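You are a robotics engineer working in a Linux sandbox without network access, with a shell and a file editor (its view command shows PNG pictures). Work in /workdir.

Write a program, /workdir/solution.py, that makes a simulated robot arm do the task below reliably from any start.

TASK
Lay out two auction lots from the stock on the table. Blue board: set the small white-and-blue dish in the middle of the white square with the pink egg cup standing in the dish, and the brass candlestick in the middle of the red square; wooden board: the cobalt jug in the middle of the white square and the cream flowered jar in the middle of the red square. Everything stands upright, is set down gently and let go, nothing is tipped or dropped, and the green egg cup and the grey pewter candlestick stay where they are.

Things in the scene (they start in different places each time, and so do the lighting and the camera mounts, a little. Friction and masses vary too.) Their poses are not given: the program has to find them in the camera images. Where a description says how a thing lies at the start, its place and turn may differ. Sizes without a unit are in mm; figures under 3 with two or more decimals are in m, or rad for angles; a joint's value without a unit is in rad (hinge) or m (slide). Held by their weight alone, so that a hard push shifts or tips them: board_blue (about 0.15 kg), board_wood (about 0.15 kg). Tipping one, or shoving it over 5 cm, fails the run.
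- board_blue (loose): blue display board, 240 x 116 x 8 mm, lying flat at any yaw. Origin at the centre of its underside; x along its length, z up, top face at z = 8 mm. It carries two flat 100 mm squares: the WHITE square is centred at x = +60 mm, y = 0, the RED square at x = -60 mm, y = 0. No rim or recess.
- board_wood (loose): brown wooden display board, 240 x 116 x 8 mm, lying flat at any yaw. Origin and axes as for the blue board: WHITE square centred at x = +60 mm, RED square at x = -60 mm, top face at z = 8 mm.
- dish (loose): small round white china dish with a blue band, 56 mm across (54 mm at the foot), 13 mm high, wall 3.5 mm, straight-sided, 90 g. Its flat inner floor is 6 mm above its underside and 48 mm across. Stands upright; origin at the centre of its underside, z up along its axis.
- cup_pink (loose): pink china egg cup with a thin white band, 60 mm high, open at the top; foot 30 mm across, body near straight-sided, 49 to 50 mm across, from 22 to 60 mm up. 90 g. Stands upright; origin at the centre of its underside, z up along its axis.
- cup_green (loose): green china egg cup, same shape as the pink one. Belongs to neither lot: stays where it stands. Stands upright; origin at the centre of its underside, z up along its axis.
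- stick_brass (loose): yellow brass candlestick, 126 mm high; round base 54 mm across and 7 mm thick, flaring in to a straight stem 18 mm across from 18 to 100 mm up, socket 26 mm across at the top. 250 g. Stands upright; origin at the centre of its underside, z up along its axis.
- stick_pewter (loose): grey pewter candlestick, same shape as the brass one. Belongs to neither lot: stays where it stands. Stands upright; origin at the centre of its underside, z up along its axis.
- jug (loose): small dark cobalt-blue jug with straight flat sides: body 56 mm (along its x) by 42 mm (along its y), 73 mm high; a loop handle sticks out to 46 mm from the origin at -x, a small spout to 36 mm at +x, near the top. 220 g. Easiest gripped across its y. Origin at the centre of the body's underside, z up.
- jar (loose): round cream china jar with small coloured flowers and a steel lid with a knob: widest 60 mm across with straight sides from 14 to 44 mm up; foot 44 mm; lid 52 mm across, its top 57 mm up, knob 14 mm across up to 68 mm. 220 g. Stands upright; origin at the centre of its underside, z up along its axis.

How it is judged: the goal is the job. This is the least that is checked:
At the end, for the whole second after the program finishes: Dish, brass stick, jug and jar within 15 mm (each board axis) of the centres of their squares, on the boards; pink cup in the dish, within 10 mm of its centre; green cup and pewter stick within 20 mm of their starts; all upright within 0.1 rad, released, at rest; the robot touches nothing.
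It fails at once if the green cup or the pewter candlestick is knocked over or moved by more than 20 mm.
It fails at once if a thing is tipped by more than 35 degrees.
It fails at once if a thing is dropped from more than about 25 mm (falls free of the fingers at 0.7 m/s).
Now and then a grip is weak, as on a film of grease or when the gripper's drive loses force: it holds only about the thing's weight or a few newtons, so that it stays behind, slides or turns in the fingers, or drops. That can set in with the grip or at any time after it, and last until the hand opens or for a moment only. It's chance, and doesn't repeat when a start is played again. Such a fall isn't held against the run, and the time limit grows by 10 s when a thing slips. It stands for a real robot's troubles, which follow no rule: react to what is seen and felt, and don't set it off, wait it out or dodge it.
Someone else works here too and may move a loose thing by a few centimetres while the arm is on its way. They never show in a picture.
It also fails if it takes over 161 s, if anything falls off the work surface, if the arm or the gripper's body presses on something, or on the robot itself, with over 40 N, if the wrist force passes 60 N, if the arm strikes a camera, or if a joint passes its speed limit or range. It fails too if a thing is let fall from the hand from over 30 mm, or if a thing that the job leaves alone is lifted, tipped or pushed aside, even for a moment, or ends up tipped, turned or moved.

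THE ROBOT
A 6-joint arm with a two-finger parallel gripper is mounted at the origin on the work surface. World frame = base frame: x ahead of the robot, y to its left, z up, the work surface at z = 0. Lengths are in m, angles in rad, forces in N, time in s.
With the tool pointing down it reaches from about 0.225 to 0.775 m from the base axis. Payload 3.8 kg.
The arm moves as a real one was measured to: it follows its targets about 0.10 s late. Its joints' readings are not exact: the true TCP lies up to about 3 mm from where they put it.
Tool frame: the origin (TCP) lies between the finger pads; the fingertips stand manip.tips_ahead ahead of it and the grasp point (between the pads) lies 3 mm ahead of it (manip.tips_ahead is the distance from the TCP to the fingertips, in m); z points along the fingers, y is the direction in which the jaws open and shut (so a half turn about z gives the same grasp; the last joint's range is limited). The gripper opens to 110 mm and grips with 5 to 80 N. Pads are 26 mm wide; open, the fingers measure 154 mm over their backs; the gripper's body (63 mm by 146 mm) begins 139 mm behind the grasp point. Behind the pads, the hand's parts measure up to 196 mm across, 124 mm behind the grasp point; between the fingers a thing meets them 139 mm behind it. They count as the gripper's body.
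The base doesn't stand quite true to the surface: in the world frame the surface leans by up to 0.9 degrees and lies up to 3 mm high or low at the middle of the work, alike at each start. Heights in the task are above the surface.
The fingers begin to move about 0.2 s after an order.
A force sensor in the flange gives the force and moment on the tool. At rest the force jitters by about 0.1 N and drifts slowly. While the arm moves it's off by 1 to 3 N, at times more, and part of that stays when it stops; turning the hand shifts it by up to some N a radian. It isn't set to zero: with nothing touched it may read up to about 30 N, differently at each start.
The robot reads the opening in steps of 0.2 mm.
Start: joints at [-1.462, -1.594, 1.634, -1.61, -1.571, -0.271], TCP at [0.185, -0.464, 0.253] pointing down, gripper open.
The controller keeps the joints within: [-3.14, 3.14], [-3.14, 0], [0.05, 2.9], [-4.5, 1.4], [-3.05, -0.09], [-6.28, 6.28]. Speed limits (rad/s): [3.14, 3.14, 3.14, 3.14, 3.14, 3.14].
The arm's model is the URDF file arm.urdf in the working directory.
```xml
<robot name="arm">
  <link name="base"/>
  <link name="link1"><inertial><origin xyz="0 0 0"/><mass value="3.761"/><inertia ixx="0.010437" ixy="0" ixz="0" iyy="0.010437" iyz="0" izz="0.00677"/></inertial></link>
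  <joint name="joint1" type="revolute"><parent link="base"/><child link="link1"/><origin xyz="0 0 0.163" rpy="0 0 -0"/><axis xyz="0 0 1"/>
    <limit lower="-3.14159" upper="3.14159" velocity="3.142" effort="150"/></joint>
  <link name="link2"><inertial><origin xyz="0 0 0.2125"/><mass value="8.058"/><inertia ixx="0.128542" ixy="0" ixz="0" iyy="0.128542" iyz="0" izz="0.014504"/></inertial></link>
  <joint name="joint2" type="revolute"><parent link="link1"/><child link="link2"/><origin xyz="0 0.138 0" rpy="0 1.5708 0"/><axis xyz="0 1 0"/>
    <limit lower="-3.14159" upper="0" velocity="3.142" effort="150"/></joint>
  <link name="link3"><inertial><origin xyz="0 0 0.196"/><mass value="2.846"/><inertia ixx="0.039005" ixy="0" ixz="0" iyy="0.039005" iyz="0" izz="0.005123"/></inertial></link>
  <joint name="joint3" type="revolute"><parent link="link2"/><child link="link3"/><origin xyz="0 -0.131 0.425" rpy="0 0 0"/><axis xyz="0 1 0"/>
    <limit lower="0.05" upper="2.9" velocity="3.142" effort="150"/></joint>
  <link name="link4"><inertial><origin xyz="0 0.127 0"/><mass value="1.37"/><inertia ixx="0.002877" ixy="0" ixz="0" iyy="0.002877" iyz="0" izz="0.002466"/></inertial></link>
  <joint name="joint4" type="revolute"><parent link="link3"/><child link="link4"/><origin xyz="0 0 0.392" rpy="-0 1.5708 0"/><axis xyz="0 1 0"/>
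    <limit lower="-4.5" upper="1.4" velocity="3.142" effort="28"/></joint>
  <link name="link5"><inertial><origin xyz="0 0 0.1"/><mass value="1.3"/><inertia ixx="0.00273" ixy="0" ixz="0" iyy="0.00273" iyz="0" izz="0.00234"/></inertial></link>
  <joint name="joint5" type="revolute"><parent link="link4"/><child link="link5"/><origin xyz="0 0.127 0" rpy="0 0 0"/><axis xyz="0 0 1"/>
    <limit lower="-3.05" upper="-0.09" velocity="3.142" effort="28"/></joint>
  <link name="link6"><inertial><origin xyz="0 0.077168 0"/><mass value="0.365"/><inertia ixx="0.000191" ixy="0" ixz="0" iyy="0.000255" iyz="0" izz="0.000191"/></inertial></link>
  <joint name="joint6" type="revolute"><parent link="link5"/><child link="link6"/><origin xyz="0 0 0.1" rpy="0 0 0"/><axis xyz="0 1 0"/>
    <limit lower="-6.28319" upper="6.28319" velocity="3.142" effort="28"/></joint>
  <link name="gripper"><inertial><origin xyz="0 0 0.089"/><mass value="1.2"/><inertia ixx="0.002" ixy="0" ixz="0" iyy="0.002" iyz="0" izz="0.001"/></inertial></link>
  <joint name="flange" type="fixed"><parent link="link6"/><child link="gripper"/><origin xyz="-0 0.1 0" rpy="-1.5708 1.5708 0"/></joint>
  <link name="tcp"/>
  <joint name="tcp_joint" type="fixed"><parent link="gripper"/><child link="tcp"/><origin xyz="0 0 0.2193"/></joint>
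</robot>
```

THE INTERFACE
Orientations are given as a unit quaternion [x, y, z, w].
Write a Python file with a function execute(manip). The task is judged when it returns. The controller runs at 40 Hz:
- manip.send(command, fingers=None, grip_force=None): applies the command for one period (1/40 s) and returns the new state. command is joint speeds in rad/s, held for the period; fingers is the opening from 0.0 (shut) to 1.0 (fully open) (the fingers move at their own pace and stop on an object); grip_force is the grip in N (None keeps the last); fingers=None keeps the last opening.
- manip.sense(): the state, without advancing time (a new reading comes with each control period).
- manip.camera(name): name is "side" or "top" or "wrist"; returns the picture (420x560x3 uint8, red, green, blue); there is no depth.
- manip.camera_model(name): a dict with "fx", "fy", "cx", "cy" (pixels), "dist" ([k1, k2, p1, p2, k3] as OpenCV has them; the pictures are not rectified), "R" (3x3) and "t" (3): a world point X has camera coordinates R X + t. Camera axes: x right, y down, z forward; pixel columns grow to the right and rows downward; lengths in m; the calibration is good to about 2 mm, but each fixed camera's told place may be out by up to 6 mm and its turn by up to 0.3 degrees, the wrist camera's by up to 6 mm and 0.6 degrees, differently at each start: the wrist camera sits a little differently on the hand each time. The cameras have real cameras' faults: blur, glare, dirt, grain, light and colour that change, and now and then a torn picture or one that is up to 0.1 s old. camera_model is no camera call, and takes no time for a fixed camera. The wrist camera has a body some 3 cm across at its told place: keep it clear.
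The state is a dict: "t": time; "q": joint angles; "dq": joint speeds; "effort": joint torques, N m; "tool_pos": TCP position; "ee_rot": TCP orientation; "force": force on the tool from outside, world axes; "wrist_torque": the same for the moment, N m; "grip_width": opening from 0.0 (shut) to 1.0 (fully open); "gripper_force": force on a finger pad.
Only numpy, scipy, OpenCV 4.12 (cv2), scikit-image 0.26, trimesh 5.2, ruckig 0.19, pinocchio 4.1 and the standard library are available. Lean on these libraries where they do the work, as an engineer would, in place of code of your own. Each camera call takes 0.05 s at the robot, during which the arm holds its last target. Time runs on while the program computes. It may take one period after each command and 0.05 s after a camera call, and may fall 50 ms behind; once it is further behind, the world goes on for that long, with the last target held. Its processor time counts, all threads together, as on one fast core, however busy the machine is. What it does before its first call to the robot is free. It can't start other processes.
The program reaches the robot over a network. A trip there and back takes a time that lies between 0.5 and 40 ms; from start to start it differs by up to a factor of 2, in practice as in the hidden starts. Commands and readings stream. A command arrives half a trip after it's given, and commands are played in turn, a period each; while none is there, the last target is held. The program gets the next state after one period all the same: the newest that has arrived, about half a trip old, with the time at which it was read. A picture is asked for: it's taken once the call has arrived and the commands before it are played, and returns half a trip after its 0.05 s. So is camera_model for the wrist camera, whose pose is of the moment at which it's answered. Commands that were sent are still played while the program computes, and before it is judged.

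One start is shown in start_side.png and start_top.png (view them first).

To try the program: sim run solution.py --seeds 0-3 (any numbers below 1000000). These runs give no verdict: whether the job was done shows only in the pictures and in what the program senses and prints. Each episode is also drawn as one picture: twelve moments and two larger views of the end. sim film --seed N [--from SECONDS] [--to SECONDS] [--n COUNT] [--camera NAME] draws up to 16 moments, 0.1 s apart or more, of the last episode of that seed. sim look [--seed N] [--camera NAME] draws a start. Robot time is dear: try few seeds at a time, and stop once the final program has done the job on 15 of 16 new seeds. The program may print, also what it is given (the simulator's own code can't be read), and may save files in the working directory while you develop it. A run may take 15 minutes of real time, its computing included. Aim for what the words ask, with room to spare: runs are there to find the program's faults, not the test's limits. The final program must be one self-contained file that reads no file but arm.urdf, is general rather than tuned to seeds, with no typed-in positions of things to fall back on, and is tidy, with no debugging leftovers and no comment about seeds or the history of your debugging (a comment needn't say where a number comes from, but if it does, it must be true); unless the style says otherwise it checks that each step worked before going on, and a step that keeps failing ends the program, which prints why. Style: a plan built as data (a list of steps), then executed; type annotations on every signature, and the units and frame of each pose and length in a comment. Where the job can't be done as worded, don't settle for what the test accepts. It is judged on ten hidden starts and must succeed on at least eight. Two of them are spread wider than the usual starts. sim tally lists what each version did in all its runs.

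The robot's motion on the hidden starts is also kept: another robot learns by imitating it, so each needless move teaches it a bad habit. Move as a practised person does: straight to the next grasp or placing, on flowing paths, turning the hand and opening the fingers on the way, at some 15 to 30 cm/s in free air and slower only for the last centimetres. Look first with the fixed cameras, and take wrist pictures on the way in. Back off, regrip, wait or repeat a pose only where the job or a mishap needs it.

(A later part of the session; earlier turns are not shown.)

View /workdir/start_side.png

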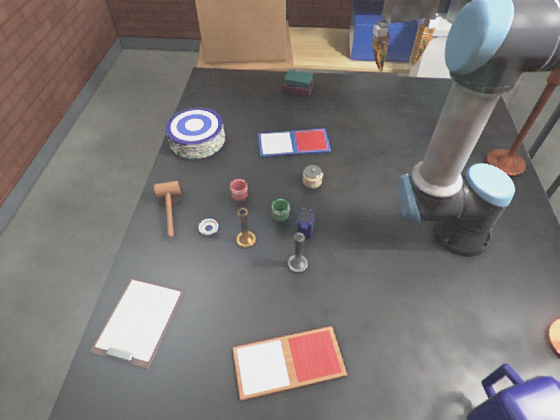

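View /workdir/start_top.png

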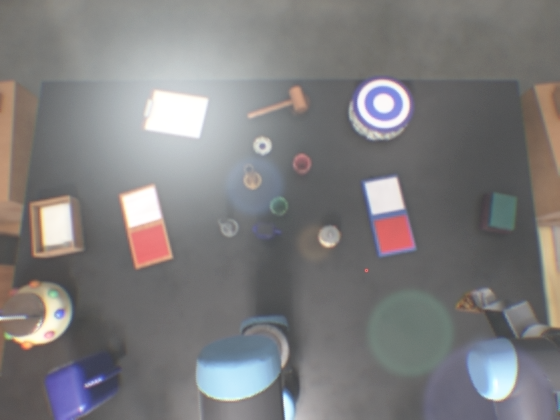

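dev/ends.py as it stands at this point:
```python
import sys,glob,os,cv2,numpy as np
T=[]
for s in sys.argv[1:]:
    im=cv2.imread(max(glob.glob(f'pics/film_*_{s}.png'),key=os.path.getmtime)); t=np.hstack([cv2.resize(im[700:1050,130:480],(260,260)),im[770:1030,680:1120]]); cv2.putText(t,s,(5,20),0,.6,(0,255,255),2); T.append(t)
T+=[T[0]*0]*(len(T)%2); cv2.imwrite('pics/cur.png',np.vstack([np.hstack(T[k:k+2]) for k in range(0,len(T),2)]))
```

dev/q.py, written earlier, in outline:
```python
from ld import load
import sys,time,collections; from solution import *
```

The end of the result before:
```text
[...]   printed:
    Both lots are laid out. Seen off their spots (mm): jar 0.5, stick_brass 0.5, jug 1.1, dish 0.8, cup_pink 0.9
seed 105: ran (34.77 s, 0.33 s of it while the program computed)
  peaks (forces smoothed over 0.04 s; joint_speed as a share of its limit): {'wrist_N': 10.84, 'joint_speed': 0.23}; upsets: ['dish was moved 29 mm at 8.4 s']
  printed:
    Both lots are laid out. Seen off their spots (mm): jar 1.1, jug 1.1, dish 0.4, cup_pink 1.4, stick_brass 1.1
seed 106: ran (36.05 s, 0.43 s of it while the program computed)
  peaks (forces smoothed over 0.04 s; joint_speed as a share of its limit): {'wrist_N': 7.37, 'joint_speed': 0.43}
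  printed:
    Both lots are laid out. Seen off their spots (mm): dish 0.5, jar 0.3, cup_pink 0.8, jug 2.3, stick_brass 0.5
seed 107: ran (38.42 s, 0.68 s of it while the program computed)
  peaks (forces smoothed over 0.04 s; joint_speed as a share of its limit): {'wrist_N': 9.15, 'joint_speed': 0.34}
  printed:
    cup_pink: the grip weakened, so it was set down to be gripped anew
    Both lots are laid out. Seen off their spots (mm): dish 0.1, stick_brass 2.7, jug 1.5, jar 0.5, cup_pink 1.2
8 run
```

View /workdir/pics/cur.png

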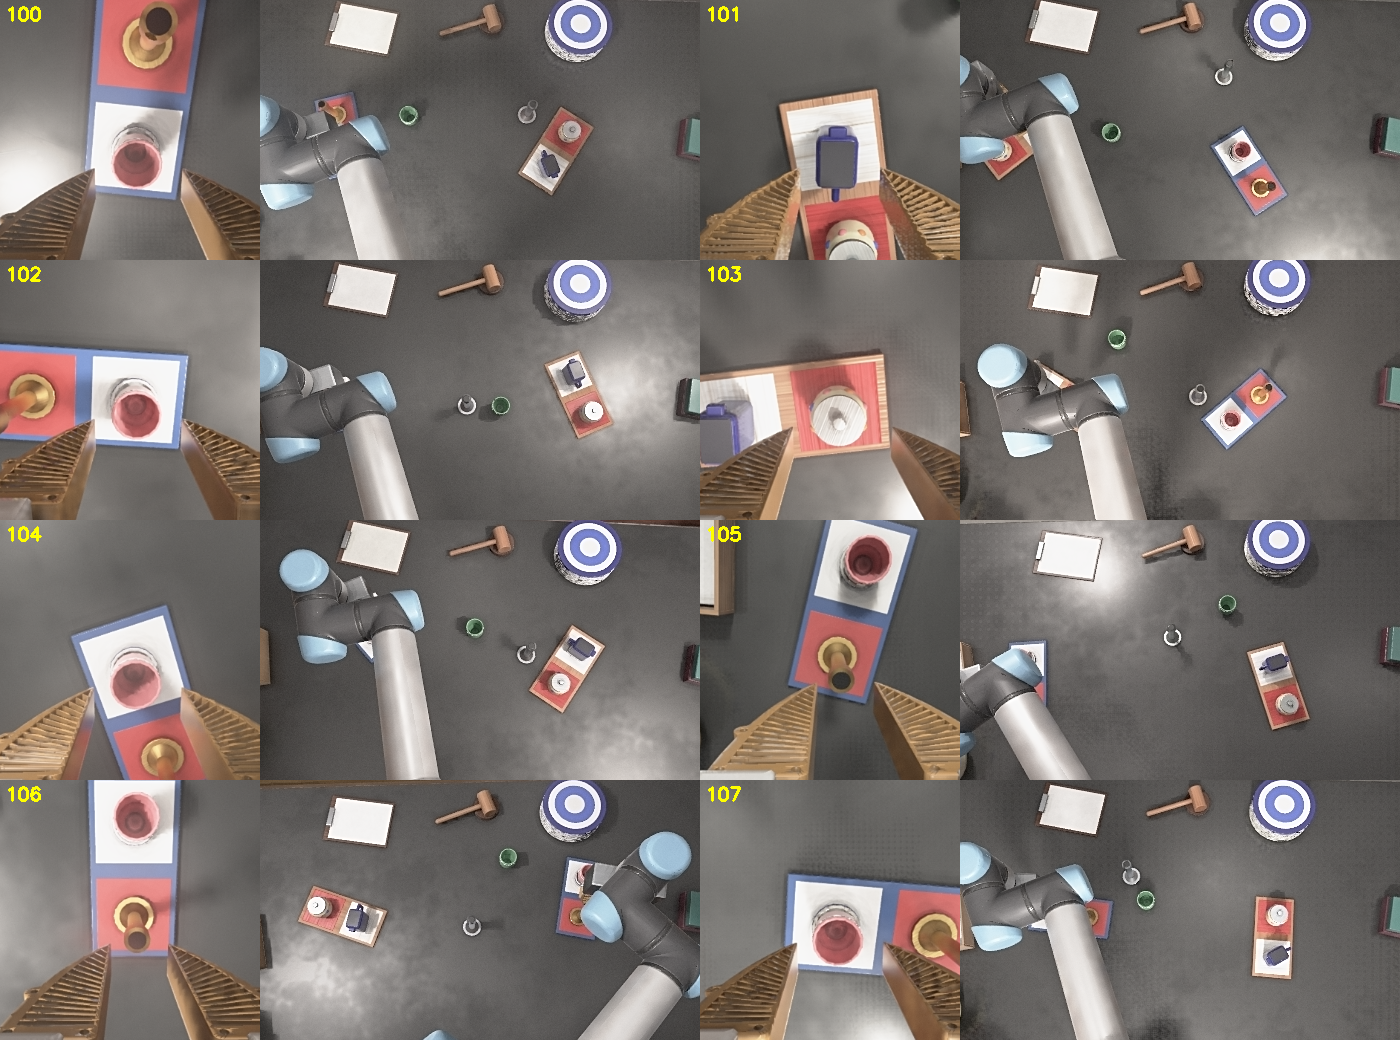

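```bash
cd /workdir; sim run solution.py --seeds 108-115 | grep -v drawn; python dev/ends.py 108 109 110 111 112 113 114 115; sim tally | tail -15
```

View /workdir/pics/cur.png

```text
seed 108: ran (35.81 s, 0.49 s of it while the program computed)
  peaks (forces smoothed over 0.04 s; joint_speed as a share of its limit): {'wrist_N': 9.59, 'joint_speed': 0.54}; upsets: ['dish was moved 27 mm at 2.9 s']
  printed:
    stick_brass: the grip weakened, so it was set down to be gripped anew
    Both lots are laid out. Seen off their spots (mm): jug 1.3, dish 0.2, cup_pink 0.3, stick_brass 0.4, jar 0.7
seed 109: ran (36.28 s, 0.32 s of it while the program computed)
  peaks (forces smoothed over 0.04 s; joint_speed as a share of its limit): {'wrist_N': 10.09, 'joint_speed': 0.35}
  printed:
    Both lots are laid out. Seen off their spots (mm): jug 0.9, jar 0.5, dish 0.8, stick_brass 0.1, cup_pink 0.7
seed 110: ran (33.81 s, 0.5 s of it while the program computed)
  peaks (forces smoothed over 0.04 s; joint_speed as a share of its limit): {'wrist_N': 8.98, 'joint_speed': 0.41}
  printed:
    Both lots are laid out. Seen off their spots (mm): stick_brass 0.7, jar 0.5, jug 1.9, dish 4.7, cup_pink 0.7
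seed 111: ran (39.91 s, 0.39 s of it while the program computed)
  peaks (forces smoothed over 0.04 s; joint_speed as a share of its limit): {'wrist_N': 8.95, 'joint_speed': 0.22}
  printed:
    dish: the grip weakened, so it was set down to be gripped anew
    stick_brass: the grip weakened, so it was set down to be gripped anew
    Both lots are laid out. Seen off their spots (mm): jar 0.8, dish 1.1, stick_brass 0.2, jug 0.7, cup_pink 0.9
seed 112: ran (39.14 s, 0.36 s of it while the program computed)
  peaks (forces smoothed over 0.04 s; joint_speed as a share of its limit): {'wrist_N': 9.54, 'joint_speed': 0.51}
  printed:
    jug: the grip weakened, so it was set down to be gripped anew
    Both lots are laid out. Seen off their spots (mm): dish 0.2, jar 0.6, cup_pink 1.5, stick_brass 0.6, jug 1.2
seed 113: ran (35.74 s, 0.26 s of it while the program computed)
  peaks (forces smoothed over 0.04 s; joint_speed as a share of its limit): {'wrist_N': 11.6, 'joint_speed': 0.28}
  printed:
    Both lots are laid out. Seen off their spots (mm): jug 3.0, stick_brass 0.7, jar 0.6, dish 0.6, cup_pink 1.6
seed 114: ran (64.55 s, 0.34 s of it while the program computed)
  peaks (forces smoothed over 0.04 s; joint_speed as a share of its limit): {'wrist_N': 10.38, 'joint_speed': 0.44}
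  printed:
    dish: the grip weakened, so it was set down to be gripped anew
    Stopped: dish is not in place after 4 attempts
seed 115: ran (32.25 s, 0.35 s of it while the program computed)
  peaks (forces smoothed over 0.04 s; joint_speed as a share of its limit): {'wrist_N': 14.94, 'joint_speed': 0.39}
  printed:
    Both lots are laid out. Seen off their spots (mm): dish 0.5, jar 1.0, jug 1.1, cup_pink 0.6, stick_brass 1.4
8 run
versions 1-3: 35 runs
version 4, dev/probe3.py: 3 runs, on seeds 0-2; peak wrist force 14 N, highest fall 0 mm, largest shift of a thing to be left alone 0 mm
version 5, dev/probe4.py: 1 runs, on seeds 0; peak wrist force 12 N, highest fall 0 mm, largest shift of a thing to be left alone 0 mm
version 6, dev/run.py: 2 runs, on seeds 0-1; peak wrist force 14 N, highest fall 1 mm, largest shift of a thing to be left alone 0 mm
version 7, dev/run.py: 4 runs, on seeds 2-5; peak wrist force 12 N, highest fall 0 mm, largest shift of a thing to be left alone 0 mm
version 8, dev/run.py: 6 runs, on seeds 6-11; peak wrist force 23 N, highest fall 0 mm, largest shift of a thing to be left alone 0 mm
version 9, dev/run.py: 8 runs, on seeds 8,12-18; peak wrist force 12 N, highest fall 0 mm, largest shift of a thing to be left alone 0 mm
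version 10, dev/run.py: 8 runs, on seeds 17,19-25; peak wrist force 11 N, highest fall 0 mm, largest shift of a thing to be left alone 0 mm
version 11, dev/run_weak.py: 1 runs, on seeds 26; peak wrist force 8 N, highest fall 0 mm, largest shift of a thing to be left alone 0 mm
version 12, dev/run_drop.py: 1 runs, on seeds 27; peak wrist force 7 N, highest fall 52 mm, largest shift of a thing to be left alone 13 mm
version 13, dev/run_belief.py: 1 runs, on seeds 28; peak wrist force 15 N, highest fall 0 mm, largest shift of a thing to be left alone 0 mm
version 14, dev/run_belief.py: 2 runs, on seeds 28-29; peak wrist force 12 N, highest fall 0 mm, largest shift of a thing to be left alone 0 mm
version 15, solution.py as it stands: 16 runs, on seeds 100-115; peak wrist force 15 N, highest fall 0 mm, largest shift of a thing to be left alone 0 mm
```

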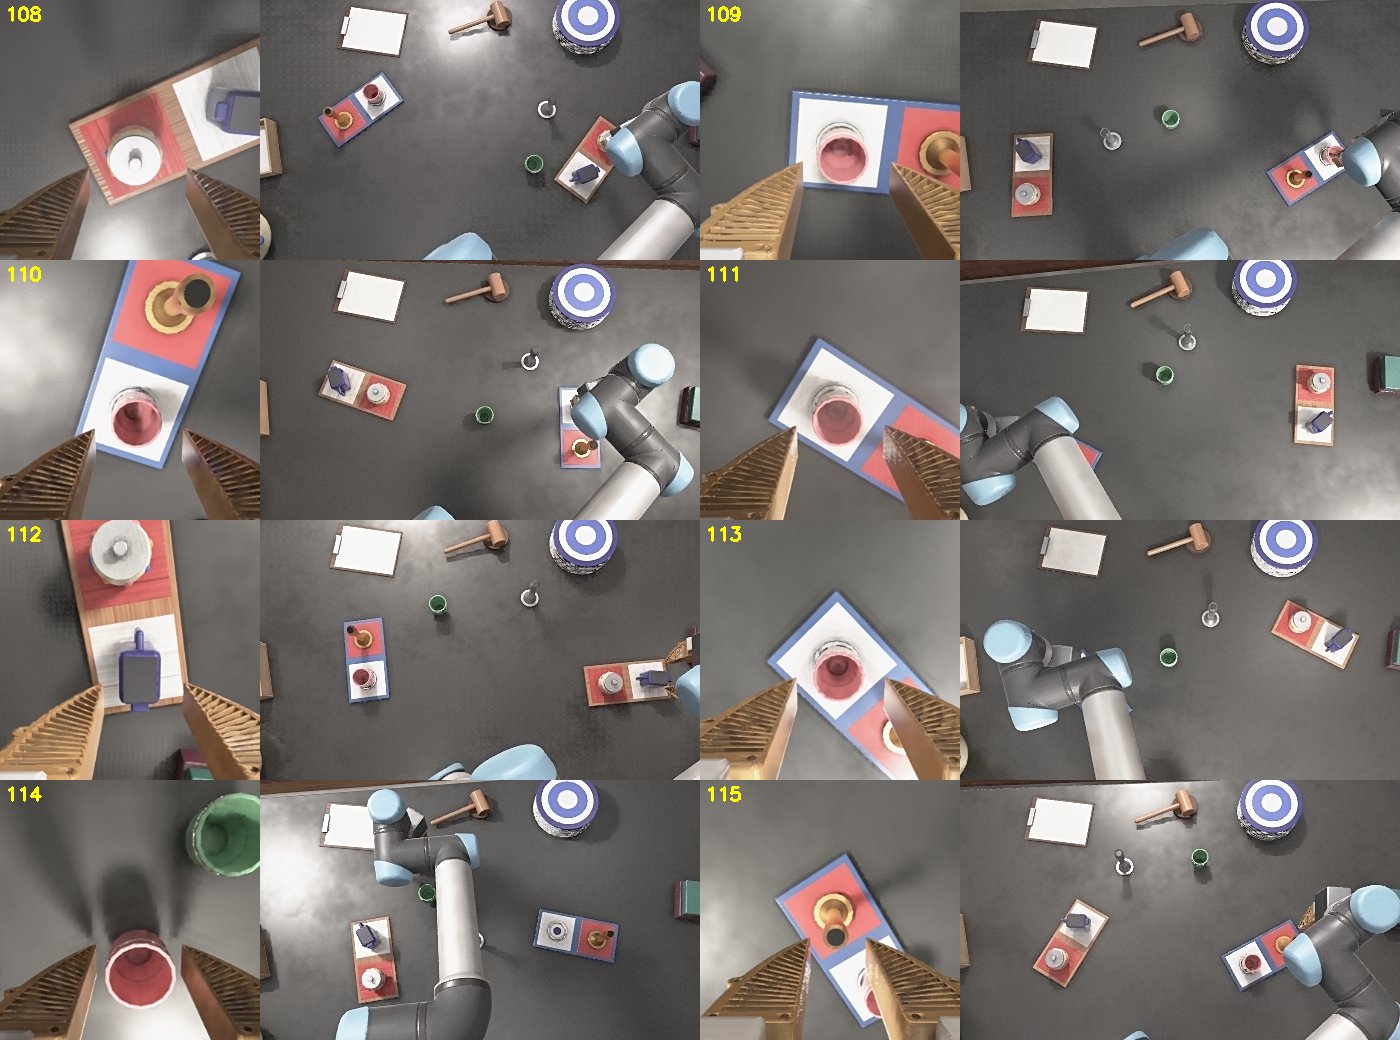

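```bash
cd /workdir; sim film --seed 114 --from 28 --to 64 --n 16 --camera wrist; cp $(ls -t pics/*.png | head -1) pics/cur.png; cp $(ls -t pics/film_*_114.png | head -1) pics/d.png; ls -t pics | head -4
```

View /workdir/pics/cur.png

```text
picture: /workdir/pics/part_0_114.png
d.png
cur.png
part_0_114.png
film_88_115.png
```

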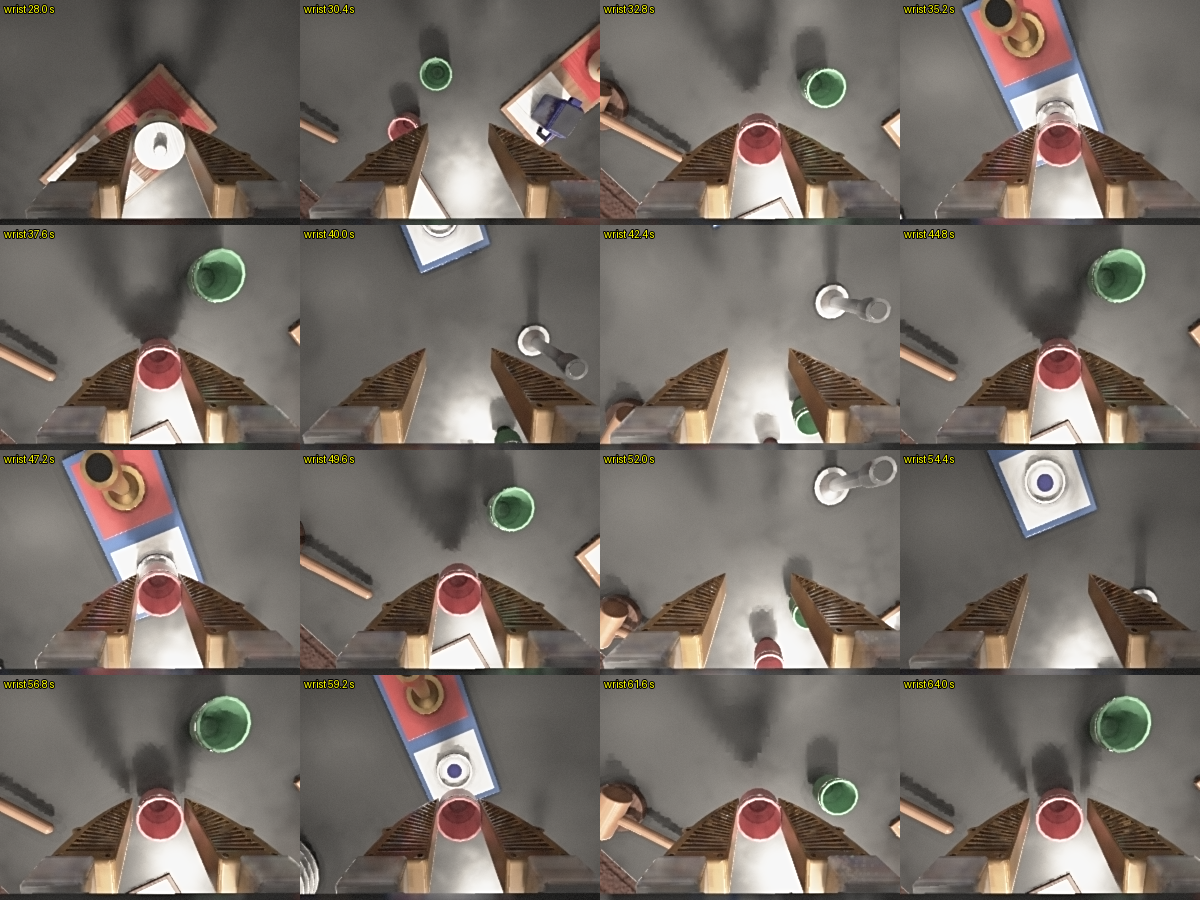

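```bash
cd /workdir; cat > dev/q3.py <<'E'
from q import *
import glob
n=bad=0
for tag in sorted({f[7:13] for f in glob.glob('data/r_*.0')}-{'969809','642041','534196','425663'}):
    L=load(tag); vi=None
    for k,e in enumerate(L):
        if e[0]=='view': vi=k
        if e[0]=='done' and e[1]=='look_at_spot' and e[2]=='cup_pink':
            S=Scene({a:b.copy() for a,b in e[6].items()},np.zeros((0,4))); h=e[4][2]-e[5]['drop']-S.poses['dish'][2]-.006
            if h>.035: continue
            v=mkview(L[vi]); old=S.poses['dish'].copy(); f=best_fit([v],'dish',old,.01,FINE); ok=S.measure(v,'dish',slack=DOUBTFUL); d=apart(old,S.poses['dish']); n+=1; bad+=d>0
            print(tag,'h %.0f q %.2f share %.2f'%(h*1000,f.quality,f.share),ok,'moved %.0f'%(d*1000))
print(n,bad)
E
OMP_NUM_THREADS=1 python dev/q3.py; sim tally | tail -1
```

```text
081032 h 18 q 0.52 share 0.40 False moved 0
105299 h 17 q 0.43 share 0.36 False moved 0
174280 h 17 q 0.38 share 0.43 False moved 0
176895 h 17 q 0.51 share 0.44 False moved 0
206661 h 28 q 0.55 share 0.48 False moved 0
231425 h 17 q 0.49 share 0.45 False moved 0
259797 h 17 q 0.47 share 0.39 False moved 0
270813 h 16 q 0.48 share 0.44 False moved 0
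367442 h 17 q 0.37 share 0.35 False moved 0
385536 h 17 q 0.51 share 0.42 False moved 0
386563 h 17 q 0.47 share 0.36 False moved 0
417379 h 18 q 0.46 share 0.36 False moved 0
557525 h 16 q 0.44 share 0.37 False moved 0
557882 h 17 q 0.50 share 0.40 False moved 0
597235 h 18 q 0.39 share 0.37 False moved 0
613239 h 18 q 0.67 share 0.47 True moved 0
633256 h 16 q 0.50 share 0.38 False moved 0
643772 h 16 q 0.45 share 0.43 False moved 0
654671 h 16 q 0.49 share 0.38 False moved 0
720137 h 18 q 0.48 share 0.39 False moved 0
723901 h 16 q 0.53 share 0.42 False moved 0
736790 h 17 q 0.41 share 0.34 False moved 0
825707 h 17 q 0.47 share 0.41 False moved 0
23 0
version 15, solution.py as it stands: 16 runs, on seeds 100-115; peak wrist force 15 N, highest fall 0 mm, largest shift of a thing to be left alone 0 mm
```

```bash
cd /workdir && python -c "import ast;ast.parse(open('solution.py').read());print('ok')" && sim tally | tail -5
```

```text
ok
version 11, dev/run_weak.py: 1 runs, on seeds 26; peak wrist force 8 N, highest fall 0 mm, largest shift of a thing to be left alone 0 mm
version 12, dev/run_drop.py: 1 runs, on seeds 27; peak wrist force 7 N, highest fall 52 mm, largest shift of a thing to be left alone 13 mm
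version 13, dev/run_belief.py: 1 runs, on seeds 28; peak wrist force 15 N, highest fall 0 mm, largest shift of a thing to be left alone 0 mm
version 14, dev/run_belief.py: 2 runs, on seeds 28-29; peak wrist force 12 N, highest fall 0 mm, largest shift of a thing to be left alone 0 mm
version 15, solution.py as it stands: 16 runs, on seeds 100-115; peak wrist force 15 N, highest fall 0 mm, largest shift of a thing to be left alone 0 mm
```

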